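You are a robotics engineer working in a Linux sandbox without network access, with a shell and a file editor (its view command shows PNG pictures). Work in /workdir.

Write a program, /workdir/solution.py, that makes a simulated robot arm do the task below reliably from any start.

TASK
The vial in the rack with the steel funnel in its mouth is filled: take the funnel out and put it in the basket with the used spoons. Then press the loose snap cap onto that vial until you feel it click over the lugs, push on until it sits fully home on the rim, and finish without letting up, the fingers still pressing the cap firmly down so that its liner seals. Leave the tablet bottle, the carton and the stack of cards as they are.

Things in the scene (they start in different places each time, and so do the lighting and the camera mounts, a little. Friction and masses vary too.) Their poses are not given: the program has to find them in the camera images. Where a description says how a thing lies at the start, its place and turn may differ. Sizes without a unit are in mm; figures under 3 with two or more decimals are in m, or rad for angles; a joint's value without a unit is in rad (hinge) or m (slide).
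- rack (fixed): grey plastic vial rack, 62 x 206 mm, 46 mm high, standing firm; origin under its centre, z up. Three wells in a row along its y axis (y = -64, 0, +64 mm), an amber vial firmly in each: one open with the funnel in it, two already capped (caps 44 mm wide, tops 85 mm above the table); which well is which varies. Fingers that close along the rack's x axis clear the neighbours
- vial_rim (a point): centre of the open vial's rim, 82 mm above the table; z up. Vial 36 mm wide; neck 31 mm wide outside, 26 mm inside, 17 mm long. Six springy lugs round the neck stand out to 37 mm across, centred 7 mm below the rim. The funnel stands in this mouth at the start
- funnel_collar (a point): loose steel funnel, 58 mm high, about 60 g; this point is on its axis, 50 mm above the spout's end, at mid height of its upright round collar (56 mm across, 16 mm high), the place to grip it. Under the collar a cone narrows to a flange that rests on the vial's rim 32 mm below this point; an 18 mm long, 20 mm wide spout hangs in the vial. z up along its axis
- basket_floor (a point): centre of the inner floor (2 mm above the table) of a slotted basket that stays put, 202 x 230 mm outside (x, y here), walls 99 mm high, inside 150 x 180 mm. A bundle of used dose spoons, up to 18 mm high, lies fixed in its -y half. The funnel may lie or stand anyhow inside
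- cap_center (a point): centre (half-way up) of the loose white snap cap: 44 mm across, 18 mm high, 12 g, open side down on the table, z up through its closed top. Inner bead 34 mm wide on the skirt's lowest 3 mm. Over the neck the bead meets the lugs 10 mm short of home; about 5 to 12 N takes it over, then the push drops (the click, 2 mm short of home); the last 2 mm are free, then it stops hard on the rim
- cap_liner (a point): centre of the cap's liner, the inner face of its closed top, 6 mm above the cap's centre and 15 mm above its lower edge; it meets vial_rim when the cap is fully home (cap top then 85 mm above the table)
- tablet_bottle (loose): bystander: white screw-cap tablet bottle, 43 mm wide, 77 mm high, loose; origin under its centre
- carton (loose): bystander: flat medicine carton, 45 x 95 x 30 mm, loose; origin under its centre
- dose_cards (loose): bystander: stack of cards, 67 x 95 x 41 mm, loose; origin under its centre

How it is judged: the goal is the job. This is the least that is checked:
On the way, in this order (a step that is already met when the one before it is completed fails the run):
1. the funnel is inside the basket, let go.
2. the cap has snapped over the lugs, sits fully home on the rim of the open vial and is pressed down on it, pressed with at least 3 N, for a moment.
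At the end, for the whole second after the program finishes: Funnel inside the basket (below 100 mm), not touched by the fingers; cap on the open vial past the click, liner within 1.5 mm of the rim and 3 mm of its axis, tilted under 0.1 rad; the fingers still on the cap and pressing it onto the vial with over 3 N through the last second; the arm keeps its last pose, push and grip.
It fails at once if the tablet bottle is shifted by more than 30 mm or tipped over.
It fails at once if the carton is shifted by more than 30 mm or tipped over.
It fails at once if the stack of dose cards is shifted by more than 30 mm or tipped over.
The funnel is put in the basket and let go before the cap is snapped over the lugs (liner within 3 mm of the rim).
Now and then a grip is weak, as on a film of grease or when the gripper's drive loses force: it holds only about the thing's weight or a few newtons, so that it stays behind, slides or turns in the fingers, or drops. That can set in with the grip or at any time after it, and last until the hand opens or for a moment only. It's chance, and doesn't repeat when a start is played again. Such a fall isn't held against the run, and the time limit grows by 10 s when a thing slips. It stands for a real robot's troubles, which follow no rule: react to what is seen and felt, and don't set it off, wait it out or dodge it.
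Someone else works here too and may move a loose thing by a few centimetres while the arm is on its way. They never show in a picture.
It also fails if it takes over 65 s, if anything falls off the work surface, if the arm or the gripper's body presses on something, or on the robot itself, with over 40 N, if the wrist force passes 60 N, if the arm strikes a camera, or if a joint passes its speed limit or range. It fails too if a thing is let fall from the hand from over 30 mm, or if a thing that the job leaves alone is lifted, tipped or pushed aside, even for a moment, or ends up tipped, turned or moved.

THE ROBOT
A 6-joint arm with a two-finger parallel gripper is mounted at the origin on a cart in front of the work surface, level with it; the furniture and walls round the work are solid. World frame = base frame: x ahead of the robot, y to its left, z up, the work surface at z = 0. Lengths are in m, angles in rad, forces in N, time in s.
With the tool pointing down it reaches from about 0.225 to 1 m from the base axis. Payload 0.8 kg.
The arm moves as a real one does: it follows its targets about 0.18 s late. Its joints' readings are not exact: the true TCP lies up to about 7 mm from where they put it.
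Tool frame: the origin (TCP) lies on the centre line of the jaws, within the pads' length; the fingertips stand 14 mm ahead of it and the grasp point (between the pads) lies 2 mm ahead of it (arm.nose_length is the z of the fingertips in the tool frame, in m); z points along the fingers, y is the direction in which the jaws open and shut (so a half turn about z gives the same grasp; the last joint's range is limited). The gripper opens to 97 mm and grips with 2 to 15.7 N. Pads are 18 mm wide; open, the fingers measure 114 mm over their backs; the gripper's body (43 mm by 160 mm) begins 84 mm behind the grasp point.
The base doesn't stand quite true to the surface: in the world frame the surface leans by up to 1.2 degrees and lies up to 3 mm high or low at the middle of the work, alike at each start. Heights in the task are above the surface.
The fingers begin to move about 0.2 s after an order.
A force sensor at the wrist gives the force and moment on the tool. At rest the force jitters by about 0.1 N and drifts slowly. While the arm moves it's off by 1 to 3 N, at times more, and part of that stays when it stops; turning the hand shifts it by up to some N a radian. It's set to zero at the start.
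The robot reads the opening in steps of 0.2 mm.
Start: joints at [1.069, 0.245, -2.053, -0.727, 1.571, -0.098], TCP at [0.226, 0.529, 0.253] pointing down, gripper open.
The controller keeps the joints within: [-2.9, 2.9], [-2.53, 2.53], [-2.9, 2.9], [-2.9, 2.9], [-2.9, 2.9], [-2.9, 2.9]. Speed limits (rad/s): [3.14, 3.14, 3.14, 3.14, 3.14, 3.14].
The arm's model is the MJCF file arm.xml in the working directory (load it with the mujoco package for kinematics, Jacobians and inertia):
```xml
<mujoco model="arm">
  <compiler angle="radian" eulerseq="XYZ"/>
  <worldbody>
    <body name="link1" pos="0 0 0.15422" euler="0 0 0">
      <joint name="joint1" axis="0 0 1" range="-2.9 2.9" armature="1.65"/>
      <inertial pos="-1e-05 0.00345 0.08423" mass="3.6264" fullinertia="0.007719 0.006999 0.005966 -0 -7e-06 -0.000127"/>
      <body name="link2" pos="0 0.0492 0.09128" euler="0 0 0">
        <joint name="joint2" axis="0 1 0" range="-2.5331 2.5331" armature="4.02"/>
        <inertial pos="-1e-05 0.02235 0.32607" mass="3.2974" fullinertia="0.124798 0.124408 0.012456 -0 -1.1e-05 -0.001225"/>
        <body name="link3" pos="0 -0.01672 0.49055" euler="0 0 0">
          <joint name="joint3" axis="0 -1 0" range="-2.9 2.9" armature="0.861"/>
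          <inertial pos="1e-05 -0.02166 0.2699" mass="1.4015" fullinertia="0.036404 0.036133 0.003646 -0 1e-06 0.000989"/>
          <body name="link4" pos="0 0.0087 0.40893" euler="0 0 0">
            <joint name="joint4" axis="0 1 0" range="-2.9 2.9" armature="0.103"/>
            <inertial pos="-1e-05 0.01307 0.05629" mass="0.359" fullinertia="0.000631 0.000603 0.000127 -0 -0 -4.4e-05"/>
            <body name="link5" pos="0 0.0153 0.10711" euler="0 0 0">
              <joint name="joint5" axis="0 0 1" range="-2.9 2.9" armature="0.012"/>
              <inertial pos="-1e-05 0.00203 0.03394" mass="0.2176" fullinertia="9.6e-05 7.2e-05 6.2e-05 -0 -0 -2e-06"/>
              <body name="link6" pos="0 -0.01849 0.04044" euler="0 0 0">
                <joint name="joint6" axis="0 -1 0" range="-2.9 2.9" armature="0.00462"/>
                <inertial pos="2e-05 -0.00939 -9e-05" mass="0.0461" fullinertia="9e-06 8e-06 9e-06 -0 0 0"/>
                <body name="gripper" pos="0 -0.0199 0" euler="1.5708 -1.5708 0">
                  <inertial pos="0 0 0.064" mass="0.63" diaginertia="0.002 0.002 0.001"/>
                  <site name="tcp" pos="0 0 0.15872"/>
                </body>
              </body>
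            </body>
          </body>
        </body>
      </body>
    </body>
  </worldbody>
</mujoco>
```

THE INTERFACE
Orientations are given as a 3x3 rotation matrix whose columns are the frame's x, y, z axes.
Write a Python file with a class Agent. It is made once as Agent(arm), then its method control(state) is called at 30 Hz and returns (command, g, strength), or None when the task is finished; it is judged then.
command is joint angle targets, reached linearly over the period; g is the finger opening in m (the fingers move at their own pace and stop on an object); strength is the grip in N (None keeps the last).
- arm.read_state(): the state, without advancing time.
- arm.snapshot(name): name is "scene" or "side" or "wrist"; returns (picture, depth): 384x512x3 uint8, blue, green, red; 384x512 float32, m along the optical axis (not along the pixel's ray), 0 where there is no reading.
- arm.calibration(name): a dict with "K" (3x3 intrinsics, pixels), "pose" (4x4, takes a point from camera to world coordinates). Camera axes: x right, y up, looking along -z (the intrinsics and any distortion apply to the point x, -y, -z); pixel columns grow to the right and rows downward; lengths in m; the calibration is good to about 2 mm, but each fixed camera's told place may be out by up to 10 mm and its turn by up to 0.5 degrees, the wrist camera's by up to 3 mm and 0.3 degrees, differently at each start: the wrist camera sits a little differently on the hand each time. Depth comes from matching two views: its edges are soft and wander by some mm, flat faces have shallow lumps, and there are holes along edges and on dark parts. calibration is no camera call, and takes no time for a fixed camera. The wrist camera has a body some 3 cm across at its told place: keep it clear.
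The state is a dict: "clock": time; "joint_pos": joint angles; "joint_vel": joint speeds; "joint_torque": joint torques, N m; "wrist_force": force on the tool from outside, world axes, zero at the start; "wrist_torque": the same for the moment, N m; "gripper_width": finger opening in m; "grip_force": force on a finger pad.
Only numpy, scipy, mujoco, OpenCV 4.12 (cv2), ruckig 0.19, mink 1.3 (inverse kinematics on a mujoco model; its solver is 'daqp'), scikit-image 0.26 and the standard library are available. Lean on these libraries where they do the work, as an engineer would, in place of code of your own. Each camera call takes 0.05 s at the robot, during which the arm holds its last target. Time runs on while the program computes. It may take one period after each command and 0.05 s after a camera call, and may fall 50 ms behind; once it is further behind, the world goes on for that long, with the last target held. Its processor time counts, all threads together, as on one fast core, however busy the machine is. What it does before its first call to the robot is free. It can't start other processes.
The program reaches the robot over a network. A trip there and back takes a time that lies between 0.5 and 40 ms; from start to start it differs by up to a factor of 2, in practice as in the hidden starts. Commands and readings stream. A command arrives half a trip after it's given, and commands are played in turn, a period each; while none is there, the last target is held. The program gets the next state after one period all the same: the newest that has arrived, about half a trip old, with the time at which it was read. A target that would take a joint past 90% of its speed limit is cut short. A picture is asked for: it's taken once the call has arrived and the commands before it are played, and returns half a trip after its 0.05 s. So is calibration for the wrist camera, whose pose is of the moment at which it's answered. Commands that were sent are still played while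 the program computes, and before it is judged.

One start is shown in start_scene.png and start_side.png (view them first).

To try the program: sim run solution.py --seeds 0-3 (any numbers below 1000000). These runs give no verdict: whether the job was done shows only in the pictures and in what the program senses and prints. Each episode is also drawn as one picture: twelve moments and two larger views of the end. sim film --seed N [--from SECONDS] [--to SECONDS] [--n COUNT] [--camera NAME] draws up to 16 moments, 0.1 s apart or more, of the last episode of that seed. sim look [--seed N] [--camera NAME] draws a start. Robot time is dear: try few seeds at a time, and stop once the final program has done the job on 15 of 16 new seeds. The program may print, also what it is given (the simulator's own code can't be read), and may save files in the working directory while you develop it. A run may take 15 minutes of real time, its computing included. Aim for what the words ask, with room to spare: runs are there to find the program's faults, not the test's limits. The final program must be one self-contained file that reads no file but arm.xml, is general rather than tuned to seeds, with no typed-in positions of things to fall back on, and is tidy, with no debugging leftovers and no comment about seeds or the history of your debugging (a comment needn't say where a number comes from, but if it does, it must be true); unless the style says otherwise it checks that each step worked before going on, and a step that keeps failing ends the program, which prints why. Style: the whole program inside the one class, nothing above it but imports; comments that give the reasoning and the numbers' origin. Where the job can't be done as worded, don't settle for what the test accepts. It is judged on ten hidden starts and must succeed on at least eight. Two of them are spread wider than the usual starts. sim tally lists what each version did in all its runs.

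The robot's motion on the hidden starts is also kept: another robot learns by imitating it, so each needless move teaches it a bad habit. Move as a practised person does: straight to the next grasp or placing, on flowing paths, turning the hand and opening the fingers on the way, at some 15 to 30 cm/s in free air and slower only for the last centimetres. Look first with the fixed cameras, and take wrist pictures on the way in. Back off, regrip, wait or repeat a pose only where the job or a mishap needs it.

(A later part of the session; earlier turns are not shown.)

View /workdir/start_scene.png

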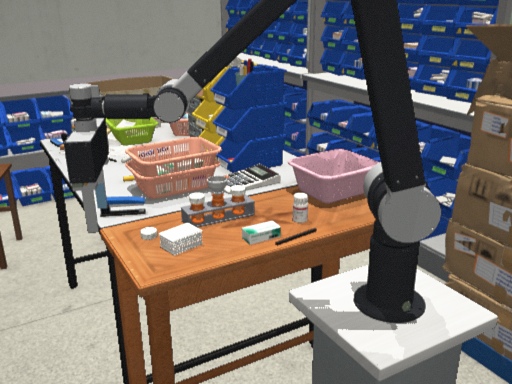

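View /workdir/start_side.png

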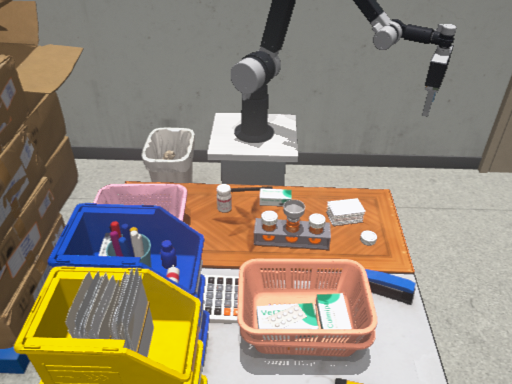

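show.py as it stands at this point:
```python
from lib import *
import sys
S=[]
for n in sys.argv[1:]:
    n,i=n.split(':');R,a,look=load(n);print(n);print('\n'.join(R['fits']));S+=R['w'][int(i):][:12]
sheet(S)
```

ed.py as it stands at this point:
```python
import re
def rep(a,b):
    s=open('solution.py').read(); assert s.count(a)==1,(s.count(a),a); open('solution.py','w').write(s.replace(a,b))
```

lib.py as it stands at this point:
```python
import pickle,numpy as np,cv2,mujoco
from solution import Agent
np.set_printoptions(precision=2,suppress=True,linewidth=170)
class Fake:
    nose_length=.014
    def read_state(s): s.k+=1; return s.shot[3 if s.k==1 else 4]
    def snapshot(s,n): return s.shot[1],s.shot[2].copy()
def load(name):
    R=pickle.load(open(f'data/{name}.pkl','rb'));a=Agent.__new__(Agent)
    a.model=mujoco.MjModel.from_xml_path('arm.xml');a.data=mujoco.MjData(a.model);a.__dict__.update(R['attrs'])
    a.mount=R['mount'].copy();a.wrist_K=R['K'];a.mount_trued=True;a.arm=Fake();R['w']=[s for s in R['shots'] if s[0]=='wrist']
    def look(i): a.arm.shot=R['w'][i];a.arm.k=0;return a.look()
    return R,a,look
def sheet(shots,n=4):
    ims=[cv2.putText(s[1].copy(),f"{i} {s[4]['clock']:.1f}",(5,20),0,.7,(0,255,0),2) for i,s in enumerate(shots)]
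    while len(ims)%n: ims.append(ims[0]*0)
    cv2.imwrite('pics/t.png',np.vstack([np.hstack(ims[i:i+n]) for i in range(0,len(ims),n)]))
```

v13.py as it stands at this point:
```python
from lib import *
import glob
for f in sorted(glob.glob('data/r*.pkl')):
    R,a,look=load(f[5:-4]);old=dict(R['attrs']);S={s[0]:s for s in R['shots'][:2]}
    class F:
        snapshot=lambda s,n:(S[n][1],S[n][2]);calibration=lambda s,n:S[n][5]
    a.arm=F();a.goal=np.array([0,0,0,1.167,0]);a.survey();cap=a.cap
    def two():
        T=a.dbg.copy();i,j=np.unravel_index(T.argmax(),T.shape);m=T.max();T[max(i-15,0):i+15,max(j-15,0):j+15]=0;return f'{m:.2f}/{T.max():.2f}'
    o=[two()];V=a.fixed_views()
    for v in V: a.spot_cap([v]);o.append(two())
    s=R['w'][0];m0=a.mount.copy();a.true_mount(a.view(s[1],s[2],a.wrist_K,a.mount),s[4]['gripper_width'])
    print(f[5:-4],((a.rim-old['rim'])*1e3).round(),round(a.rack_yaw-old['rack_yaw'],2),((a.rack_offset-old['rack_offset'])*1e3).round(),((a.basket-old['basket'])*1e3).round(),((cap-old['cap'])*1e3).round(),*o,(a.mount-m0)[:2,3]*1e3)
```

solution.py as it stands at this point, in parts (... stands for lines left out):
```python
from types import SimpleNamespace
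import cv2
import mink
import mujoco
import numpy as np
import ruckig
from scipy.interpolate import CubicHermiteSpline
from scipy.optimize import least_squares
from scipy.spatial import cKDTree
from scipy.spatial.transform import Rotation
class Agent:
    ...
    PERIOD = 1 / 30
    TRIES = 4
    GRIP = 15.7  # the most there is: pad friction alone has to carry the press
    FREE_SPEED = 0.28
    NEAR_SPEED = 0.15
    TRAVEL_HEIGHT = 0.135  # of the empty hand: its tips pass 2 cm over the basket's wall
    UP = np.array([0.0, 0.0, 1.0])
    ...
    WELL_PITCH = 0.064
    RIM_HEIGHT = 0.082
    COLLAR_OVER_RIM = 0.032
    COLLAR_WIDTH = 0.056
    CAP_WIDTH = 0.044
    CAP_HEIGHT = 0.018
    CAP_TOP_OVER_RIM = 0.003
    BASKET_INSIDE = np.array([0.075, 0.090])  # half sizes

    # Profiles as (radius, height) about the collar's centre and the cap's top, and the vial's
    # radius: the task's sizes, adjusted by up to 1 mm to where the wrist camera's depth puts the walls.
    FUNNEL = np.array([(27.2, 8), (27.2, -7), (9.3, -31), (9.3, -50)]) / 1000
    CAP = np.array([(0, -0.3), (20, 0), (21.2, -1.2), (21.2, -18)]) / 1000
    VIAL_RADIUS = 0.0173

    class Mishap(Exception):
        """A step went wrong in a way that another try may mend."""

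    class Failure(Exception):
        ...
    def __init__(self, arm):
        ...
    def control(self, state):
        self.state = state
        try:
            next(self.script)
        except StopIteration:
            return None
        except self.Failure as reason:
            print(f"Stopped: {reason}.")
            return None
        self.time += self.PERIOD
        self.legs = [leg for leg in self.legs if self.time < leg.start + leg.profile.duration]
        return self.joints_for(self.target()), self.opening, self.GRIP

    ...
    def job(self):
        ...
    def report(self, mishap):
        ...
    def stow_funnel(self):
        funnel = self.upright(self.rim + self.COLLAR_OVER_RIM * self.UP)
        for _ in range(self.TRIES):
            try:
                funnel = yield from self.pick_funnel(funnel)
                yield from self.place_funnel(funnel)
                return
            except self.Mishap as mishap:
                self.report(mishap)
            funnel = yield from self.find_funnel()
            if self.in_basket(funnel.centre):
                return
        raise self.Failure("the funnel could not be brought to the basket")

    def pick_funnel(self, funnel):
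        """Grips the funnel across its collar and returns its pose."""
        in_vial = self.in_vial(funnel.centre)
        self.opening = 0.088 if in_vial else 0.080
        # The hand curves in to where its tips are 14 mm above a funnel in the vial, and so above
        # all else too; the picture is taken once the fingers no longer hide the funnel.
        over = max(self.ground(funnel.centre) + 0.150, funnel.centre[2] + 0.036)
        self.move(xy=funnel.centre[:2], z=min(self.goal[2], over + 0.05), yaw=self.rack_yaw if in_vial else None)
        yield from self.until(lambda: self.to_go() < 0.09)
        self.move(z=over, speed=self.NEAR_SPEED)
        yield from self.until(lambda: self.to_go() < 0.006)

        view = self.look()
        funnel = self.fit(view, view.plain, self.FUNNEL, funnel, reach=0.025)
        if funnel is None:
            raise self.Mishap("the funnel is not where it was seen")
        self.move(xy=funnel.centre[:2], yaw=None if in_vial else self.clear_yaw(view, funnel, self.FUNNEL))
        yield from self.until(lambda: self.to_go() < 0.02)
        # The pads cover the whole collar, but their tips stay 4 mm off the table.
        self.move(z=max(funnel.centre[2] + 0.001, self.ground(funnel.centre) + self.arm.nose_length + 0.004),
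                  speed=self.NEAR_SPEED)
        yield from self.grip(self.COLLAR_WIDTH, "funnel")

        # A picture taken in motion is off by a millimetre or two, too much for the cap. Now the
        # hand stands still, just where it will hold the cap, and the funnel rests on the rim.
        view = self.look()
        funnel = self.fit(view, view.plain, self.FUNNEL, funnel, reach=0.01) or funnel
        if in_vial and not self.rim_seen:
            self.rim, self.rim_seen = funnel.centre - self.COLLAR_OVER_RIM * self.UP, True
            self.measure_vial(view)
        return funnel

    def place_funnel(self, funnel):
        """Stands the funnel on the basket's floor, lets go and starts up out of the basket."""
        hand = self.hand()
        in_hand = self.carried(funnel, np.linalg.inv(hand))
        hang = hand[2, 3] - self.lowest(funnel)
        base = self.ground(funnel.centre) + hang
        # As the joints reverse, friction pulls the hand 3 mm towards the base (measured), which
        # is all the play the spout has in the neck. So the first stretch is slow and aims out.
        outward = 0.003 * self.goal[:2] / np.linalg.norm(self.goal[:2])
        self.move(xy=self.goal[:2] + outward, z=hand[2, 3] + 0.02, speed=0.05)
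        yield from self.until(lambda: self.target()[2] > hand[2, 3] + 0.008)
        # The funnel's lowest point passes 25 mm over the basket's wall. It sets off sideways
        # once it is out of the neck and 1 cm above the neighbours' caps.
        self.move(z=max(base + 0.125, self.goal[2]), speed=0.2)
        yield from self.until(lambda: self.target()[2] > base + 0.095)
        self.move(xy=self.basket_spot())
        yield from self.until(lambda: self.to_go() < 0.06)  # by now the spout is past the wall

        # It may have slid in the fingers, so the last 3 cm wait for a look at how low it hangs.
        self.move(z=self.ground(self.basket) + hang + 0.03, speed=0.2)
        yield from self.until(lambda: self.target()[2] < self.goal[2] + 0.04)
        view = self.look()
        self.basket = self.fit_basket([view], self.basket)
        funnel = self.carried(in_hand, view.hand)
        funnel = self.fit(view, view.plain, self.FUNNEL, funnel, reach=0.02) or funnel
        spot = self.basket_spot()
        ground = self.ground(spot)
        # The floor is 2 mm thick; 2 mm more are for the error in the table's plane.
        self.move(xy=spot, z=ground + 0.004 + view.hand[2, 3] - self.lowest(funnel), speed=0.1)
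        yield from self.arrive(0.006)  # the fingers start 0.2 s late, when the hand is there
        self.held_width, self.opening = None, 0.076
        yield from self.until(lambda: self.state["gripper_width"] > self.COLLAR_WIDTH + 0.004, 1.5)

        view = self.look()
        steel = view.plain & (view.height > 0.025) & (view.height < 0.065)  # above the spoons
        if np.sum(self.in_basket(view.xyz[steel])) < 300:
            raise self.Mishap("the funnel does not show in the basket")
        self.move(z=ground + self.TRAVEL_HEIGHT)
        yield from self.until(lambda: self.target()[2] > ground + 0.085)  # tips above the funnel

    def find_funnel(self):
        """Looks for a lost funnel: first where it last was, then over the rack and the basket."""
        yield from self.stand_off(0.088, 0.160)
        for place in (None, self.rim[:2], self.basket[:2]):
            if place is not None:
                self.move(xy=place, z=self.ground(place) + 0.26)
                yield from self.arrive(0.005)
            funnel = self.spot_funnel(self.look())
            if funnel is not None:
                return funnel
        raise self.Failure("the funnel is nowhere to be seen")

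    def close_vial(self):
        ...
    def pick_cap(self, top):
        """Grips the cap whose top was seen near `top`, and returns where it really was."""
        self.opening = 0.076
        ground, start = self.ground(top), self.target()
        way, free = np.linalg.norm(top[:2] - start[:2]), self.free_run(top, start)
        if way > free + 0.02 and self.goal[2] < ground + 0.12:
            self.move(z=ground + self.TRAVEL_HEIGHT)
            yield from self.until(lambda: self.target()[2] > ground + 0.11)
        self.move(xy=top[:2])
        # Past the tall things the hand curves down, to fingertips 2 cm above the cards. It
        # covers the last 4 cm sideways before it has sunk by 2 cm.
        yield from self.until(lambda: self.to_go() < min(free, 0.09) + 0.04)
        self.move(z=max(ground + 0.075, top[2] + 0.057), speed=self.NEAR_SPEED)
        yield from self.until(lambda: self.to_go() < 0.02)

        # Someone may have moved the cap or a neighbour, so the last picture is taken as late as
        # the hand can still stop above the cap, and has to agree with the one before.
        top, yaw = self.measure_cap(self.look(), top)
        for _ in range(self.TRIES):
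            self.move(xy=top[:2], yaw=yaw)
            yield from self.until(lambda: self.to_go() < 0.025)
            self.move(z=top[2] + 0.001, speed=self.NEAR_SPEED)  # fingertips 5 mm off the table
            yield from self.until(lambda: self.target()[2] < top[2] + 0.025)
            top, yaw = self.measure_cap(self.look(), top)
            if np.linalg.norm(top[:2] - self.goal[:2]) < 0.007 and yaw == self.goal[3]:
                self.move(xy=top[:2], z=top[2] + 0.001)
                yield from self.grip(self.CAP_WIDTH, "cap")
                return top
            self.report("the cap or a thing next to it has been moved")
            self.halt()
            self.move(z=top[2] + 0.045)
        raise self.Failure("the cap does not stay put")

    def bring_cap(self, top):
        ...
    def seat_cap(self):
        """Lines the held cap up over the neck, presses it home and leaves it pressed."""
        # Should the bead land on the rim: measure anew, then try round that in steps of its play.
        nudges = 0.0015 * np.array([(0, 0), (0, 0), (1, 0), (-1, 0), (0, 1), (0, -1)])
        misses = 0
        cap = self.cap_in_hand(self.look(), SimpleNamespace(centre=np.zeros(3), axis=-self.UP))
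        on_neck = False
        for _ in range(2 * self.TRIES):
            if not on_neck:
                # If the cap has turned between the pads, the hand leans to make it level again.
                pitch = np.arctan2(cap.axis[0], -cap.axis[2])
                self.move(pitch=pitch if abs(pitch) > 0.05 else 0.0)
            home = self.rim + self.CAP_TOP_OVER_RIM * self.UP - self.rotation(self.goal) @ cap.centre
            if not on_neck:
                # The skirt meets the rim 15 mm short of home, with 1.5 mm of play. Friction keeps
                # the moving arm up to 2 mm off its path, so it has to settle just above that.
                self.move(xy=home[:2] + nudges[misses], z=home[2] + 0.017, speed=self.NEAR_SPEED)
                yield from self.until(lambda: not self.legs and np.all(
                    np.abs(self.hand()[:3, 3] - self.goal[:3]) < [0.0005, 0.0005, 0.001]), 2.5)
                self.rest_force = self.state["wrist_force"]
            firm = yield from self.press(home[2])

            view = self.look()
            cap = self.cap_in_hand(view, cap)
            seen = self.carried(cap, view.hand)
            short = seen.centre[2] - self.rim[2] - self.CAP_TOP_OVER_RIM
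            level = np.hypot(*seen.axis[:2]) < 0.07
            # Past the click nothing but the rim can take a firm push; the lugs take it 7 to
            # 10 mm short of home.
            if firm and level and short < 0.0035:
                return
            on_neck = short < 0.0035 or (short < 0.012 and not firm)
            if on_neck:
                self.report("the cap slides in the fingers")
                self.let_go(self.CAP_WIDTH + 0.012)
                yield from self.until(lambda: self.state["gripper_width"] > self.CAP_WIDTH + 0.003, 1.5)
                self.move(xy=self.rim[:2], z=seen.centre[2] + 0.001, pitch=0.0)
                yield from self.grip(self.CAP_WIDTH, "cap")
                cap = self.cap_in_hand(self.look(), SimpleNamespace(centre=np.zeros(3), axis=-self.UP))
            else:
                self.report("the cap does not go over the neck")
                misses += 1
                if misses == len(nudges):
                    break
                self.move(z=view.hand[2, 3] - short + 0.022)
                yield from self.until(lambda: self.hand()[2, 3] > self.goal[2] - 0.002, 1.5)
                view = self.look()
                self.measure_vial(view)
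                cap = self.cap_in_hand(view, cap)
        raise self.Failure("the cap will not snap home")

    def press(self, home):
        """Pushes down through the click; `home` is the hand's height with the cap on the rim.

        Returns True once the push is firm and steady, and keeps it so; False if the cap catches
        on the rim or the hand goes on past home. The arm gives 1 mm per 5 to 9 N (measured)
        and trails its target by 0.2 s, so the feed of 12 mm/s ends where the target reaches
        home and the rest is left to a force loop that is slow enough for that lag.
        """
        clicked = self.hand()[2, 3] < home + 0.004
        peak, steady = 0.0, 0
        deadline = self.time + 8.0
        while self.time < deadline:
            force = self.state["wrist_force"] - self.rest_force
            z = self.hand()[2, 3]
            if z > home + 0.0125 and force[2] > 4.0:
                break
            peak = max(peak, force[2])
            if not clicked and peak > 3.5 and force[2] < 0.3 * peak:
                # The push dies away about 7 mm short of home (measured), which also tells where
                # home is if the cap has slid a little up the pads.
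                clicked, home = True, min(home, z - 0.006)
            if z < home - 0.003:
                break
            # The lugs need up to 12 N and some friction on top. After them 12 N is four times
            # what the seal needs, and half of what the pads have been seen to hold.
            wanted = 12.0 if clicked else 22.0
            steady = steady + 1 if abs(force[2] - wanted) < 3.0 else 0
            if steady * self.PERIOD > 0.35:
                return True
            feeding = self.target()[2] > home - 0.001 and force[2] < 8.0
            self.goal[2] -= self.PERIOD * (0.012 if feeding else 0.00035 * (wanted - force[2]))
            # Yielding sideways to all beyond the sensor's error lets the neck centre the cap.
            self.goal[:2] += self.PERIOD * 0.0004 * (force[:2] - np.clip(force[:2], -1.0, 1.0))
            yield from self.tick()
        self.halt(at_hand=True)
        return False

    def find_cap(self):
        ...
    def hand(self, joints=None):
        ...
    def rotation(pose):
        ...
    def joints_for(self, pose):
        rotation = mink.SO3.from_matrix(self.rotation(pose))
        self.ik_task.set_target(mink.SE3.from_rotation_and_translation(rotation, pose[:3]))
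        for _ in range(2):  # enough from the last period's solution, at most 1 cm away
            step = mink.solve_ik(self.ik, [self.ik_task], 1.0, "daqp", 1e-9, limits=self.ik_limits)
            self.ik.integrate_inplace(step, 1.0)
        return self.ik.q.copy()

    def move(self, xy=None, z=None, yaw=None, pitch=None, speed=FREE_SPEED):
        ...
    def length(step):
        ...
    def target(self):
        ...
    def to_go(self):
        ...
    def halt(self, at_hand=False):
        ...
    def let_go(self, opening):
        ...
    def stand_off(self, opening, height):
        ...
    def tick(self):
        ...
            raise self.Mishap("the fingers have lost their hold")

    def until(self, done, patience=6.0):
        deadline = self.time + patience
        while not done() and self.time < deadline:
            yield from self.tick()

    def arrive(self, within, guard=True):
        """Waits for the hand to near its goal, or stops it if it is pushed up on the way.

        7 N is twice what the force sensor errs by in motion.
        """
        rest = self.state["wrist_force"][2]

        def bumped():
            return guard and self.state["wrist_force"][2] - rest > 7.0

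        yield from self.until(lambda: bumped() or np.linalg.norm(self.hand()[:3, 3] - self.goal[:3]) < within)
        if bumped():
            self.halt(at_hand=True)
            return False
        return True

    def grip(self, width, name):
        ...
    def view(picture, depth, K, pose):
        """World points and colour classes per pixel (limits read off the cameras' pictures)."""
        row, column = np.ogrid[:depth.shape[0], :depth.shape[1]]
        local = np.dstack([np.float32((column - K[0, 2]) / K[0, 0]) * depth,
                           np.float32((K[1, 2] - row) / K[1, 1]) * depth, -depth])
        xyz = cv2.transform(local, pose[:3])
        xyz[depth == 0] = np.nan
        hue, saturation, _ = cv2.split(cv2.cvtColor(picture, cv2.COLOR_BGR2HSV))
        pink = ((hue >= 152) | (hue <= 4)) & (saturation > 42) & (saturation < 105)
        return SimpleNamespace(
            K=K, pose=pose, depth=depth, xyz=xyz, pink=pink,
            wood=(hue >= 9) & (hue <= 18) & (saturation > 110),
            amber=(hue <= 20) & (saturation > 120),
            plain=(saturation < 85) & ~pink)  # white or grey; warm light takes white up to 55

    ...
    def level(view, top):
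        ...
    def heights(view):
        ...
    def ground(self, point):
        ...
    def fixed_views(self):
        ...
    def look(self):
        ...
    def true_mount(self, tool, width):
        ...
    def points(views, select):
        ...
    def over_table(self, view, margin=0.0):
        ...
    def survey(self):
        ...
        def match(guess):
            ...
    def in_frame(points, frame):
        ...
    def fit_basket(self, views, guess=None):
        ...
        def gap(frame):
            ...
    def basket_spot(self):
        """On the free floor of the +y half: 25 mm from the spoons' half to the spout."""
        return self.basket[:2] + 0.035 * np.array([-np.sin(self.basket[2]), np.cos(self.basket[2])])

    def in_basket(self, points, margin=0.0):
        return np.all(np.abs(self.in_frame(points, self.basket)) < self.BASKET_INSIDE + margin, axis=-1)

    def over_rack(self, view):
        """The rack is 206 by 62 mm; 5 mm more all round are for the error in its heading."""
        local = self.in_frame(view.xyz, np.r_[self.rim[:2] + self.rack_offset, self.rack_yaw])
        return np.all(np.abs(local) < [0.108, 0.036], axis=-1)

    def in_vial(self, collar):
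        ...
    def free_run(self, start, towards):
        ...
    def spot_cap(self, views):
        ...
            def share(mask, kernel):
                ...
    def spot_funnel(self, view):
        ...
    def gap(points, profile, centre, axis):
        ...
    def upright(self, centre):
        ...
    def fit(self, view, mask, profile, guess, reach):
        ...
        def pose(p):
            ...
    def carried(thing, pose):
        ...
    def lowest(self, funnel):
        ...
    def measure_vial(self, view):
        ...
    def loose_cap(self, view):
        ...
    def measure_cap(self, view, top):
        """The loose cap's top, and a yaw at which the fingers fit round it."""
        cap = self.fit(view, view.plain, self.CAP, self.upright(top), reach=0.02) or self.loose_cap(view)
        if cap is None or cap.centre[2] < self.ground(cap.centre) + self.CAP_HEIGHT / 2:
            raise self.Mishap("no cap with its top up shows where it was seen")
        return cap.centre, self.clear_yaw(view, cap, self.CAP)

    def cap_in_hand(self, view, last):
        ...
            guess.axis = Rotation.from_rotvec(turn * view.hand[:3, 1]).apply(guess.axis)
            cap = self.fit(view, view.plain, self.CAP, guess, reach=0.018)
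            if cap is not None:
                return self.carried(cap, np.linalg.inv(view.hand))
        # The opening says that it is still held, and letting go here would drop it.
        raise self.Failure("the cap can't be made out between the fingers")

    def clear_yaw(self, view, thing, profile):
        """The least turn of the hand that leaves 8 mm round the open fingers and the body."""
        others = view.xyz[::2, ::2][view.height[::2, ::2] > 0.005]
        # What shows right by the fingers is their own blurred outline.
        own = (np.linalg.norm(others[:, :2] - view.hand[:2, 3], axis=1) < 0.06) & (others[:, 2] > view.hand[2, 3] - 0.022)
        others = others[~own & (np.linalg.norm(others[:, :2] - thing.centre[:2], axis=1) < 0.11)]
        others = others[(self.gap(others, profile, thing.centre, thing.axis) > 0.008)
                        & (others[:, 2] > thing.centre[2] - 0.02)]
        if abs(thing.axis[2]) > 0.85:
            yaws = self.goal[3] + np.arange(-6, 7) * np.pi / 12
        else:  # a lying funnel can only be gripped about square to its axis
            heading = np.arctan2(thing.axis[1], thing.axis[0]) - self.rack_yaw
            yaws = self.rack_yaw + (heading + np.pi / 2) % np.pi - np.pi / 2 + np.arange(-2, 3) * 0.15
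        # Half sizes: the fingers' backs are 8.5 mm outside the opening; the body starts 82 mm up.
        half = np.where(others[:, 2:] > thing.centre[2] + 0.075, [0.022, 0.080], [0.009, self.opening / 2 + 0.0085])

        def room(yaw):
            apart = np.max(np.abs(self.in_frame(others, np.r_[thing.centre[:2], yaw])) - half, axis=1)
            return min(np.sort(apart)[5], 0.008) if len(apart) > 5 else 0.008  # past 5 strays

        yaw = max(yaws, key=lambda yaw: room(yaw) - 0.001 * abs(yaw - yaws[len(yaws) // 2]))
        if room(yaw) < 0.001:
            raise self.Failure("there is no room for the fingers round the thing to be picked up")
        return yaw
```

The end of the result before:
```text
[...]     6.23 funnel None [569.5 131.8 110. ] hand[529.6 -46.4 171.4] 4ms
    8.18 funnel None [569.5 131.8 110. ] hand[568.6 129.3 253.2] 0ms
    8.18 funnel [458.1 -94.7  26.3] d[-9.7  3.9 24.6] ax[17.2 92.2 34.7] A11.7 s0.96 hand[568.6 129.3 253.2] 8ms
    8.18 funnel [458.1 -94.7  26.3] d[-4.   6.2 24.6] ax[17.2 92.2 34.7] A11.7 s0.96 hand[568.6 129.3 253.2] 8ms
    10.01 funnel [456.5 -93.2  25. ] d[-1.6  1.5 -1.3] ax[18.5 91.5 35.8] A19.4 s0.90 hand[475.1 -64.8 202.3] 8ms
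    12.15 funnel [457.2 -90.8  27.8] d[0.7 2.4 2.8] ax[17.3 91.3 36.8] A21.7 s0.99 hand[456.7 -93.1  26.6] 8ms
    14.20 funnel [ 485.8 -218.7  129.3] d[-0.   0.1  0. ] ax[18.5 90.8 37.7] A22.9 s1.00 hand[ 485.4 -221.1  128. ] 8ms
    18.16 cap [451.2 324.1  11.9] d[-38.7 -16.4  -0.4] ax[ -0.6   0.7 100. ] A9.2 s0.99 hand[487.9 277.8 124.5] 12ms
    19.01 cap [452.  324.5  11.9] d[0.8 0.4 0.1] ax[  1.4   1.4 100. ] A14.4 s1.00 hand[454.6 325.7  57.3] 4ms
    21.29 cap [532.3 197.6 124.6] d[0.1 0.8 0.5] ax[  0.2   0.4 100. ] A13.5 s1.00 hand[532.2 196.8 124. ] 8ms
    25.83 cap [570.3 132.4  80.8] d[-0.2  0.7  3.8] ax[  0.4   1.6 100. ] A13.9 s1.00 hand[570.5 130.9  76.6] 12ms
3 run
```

```bash
cd /workdir; python show.py r496_240:2 r489_340:2 >/dev/null; ls -t pics | head -5
```

View /workdir/pics/t.png

```text
t.png
film_37_24.png
film_37_23.png
film_37_22.png
film_34_21.png
```

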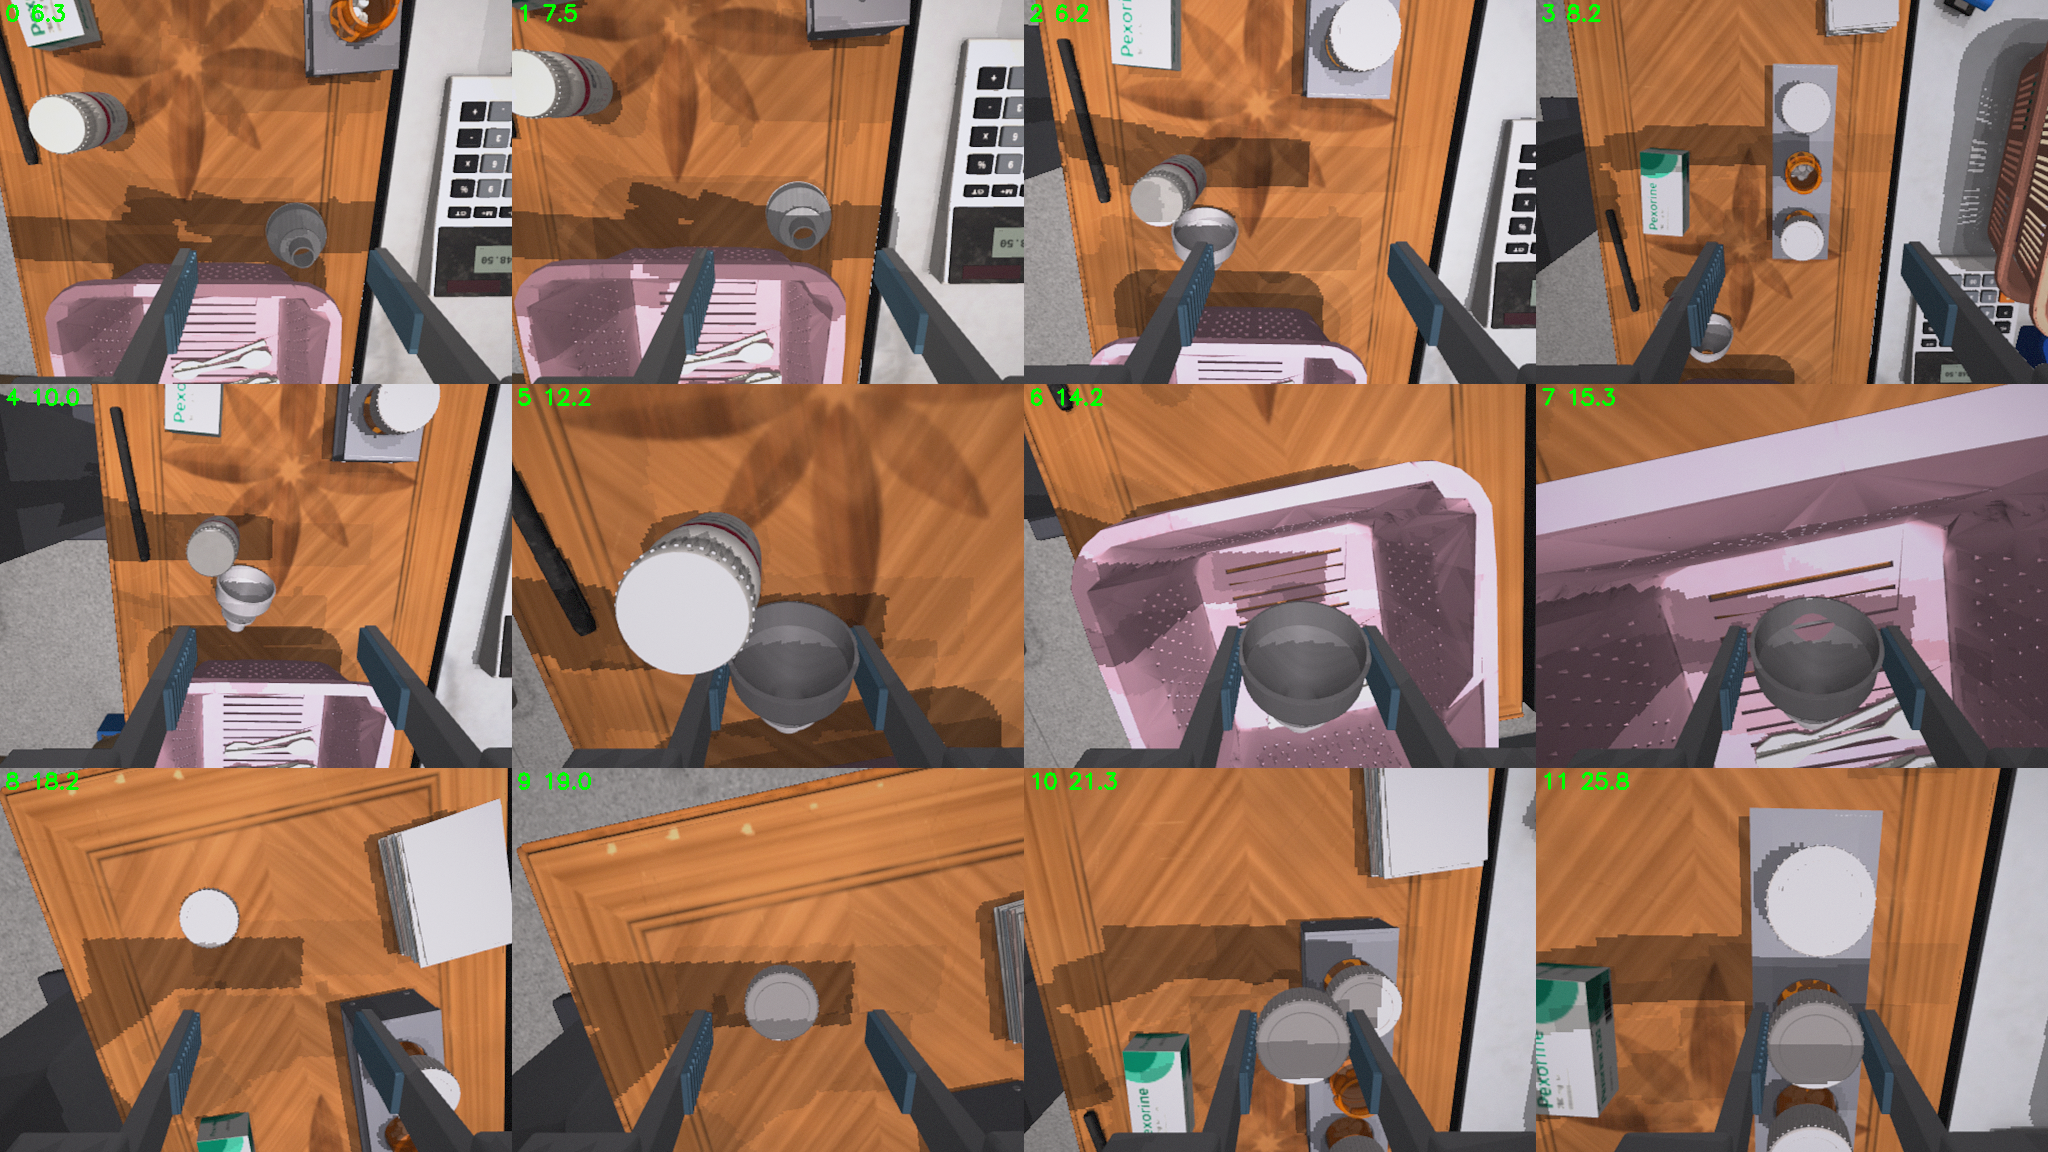

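```bash
cd /workdir; cat > e6.py <<'E'
from ed import rep
def sect(a,b,new):
    s=open('solution.py').read();i=s.index(a);j=s.index(b,i) if b else len(s);open('solution.py','w').write(s[:i]+new+s[j:])
sect('    def clear_yaw',None,'''    def clear_yaw(self, view, thing, profile, destination):
        """The least turn of the hand that leaves 8 mm round the open fingers and the body."""
        others = view.xyz[::2, ::2][view.height[::2, ::2] > 0.005]
        others = others[np.linalg.norm(others[:, :2] - thing.centre[:2], axis=1) < 0.11]
        # What shows right by the fingers is their own blurred outline.
        from_hand = others - view.hand[:3, 3]
        own = (np.hypot(from_hand[:, 0], from_hand[:, 1]) < 0.06) & (from_hand[:, 2] > -0.022)
        others = others[~own & (self.gap(others, profile, thing.centre, thing.axis) > 0.008)
                        & (others[:, 2] > thing.centre[2] - 0.02)]
        # Half sizes: the fingers' backs are 8.5 mm outside the opening; the body starts 82 mm up.
        half = np.where(others[:, 2:] > thing.centre[2] + 0.078, [0.022, 0.080], [0.009, self.opening / 2 + 0.0085])

        def room(yaw):
            apart = np.max(np.abs(self.in_frame(others, np.r_[thing.centre[:2], yaw])) - half, axis=1)
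            return min(np.sort(apart)[5], 0.008) if len(apart) > 5 else 0.008  # past 5 strays

        if abs(thing.axis[2]) > 0.85:
            best, turns = self.goal[3], np.arange(-6, 7) * np.pi / 12
        else:  # a thing on its side can only be gripped about square to its axis
            heading = np.arctan2(thing.axis[1], thing.axis[0])
            best = self.goal[3] + (heading - self.goal[3] + np.pi / 2) % np.pi - np.pi / 2
            turns = np.arange(-2, 3) * 0.15
        yaw = best + max(turns, key=lambda turn: room(best + turn) - 0.001 * abs(turn))
        if room(yaw) < 0.001:
            raise self.Failure("there is no room for the fingers round the thing to be picked up")
        # The last joint stands at about bearing less yaw, and ends at 2.9; half a turn grips alike.
        bearing = min(np.arctan2(place[1], place[0]) for place in (thing.centre, destination))
        return yaw if yaw < bearing + 2.7 else yaw - np.pi
''')
rep("        self.move(xy=funnel.centre[:2], yaw=None if in_vial else self.clear_yaw(view, funnel, self.FUNNEL))",
"""        yaw = None if in_vial else self.clear_yaw(view, funnel, self.FUNNEL, self.basket)
        self.move(xy=funnel.centre[:2], yaw=yaw)""")
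rep("self.clear_yaw(view, cap, self.CAP)","self.clear_yaw(view, cap, self.CAP, self.rim)")
rep("        self.move(xy=top[:2])\n","        self.move(xy=top[:2], yaw=self.rack_yaw)\n")
rep("(9.3, -31), (9.3, -50)]","(9.3, -31), (17, -32), (9.3, -33), (9.3, -50)]")
rep('''        # The floor is 2 mm thick; 2 mm more are for the error in the table's plane.
        self.move(xy=spot, z=ground + 0.004 + view.hand[2, 3] - self.lowest(funnel), speed=0.1)
''','''        # The floor is 2 mm thick, and 2 mm more are for the error in the table's plane. Lower
        # than 28 mm (with an upturned funnel) the gripper's body would come near the wall.
        self.move(xy=spot, z=ground + max(0.004 + view.hand[2, 3] - self.lowest(funnel), 0.028), speed=0.1)
''')
rep('''        view = self.look()
        steel = view.plain & (view.height > 0.025) & (view.height < 0.065)  # above the spoons
        if np.sum(self.in_basket(view.xyz[steel])) < 300:
''','''        if not self.shows_funnel_in_basket(self.look()):
''')
rep('''            if self.in_basket(funnel.centre):
                return''','''            if funnel is None:
                return''')
rep('''        """Looks for a lost funnel: first where it last was, then over the rack and the basket."""''',
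'''        """Looks for a lost funnel: first where it last was, then over the rack and the basket.

        Returns its pose, or None if it has ended up in the basket.
        """''')
rep('''            funnel = self.spot_funnel(self.look())
''','''            view = self.look()
            if self.shows_funnel_in_basket(view):
                return None
            funnel = self.spot_funnel(view)
''')
rep('''    def over_rack(self''','''    def shows_funnel_in_basket(self, view):
        """Whether 4 cm2 of steel show in there, higher than the spoons and under the wall's top."""
        steel = view.plain & (view.height > 0.022) & (view.height < 0.08)
        inside = self.in_basket(view.xyz[steel], margin=-0.005)
        return np.sum((view.depth[steel][inside] / view.K[0, 0]) ** 2) > 0.0004

    def over_rack(self''')
rep('''        hue, saturation, _ = cv2.split(cv2.cvtColor(picture, cv2.COLOR_BGR2HSV))
        pink = ((hue >= 152) | (hue <= 4)) & (saturation > 42) & (saturation < 105)
''','''        hue, saturation, value = cv2.split(cv2.cvtColor(picture, cv2.COLOR_BGR2HSV))
        tinted = (saturation > 42) | ((saturation > 20) & (value > 215))  # strong light pales pink
        pink = ((hue >= 145) | (hue <= 4)) & tinted & (saturation < 105)
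''')
rep('''            if firm and level and short < 0.0035:
                return
            on_neck = short < 0.0035 or (short < 0.012 and not firm)
            if on_neck:
''','''            if firm and level and short < 0.0035 and self.push()[2] > 6.0:
                return
            on_neck = short < 0.0035 or (short < 0.012 and not firm)
            if on_neck or cap.centre[2] < -0.008:
''')
rep("            force = self.state[\"wrist_force\"] - self.rest_force\n","            force = self.push()\n")
rep('''    def press(self, home):''','''    def push(self):
        """The force on the cap: the sensor's reading less what it was at rest over the neck."""
        return self.state["wrist_force"] - self.rest_force

    def press(self, home):''')
rep("    def arrive(self, within, guard=True):","    def arrive(self, within):")
rep("return guard and self","return self")
E
python e6.py
cat > v15.py <<'E'
from lib import *
import glob
R,a,look=load('r496_240');a.goal=np.r_[a.goal[:4],0];v=look(3);f=a.spot_funnel(v);print(f);print(a.clear_yaw(v,f,a.FUNNEL,a.basket),a.goal)
def area(a,view):
    steel = view.plain & (view.height > 0.022) & (view.height < 0.08);inside = a.in_basket(view.xyz[steel], margin=-0.005)
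    return round(float(np.sum((view.depth[steel][inside] / view.K[0, 0]) ** 2))*1e4,1)
o=[]
for f in sorted(glob.glob('data/r*.pkl')):
    R,a,look=load(f[5:-4]);print(f,[area(a,look(i)) for i in range(min(8,len(R['w'])))])
    if f[5:-4] in('r489_340','r424_382','r475_282','r407_178'):
        for i in (2,-1):
            v=look(i);im=R['w'][i][1].copy();im[v.pink]=(0,255,0);im[v.plain,0]=255;im[v.plain,1:]//=2;o.append(im)
cv2.imwrite('pics/t.png',np.vstack([np.hstack(o[:4]),np.hstack(o[4:])]))
E
python v15.py
```

View /workdir/pics/t.png

```text
namespace(centre=array([ 0.6 , -0.13,  0.01]), axis=array([-0.01, -0.01, -1.  ]), area=np.float64(0.0019897078434562465), share=np.float64(0.927888153053716))
Traceback (most recent call last):
  File "/workdir/v15.py", line 3, in <module>
    R,a,look=load('r496_240');a.goal=np.r_[a.goal[:4],0];v=look(3);f=a.spot_funnel(v);print(f);print(a.clear_yaw(v,f,a.FUNNEL,a.basket),a.goal)
                                                                                                     ~~~~~~~~~~~^^^^^^^^^^^^^^^^^^^^^^^
  File "/workdir/solution.py", line 836, in clear_yaw
    raise self.Failure("there is no room for the fingers round the thing to be picked up")
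solution.Agent.Failure: there is no room for the fingers round the thing to be picked up
```

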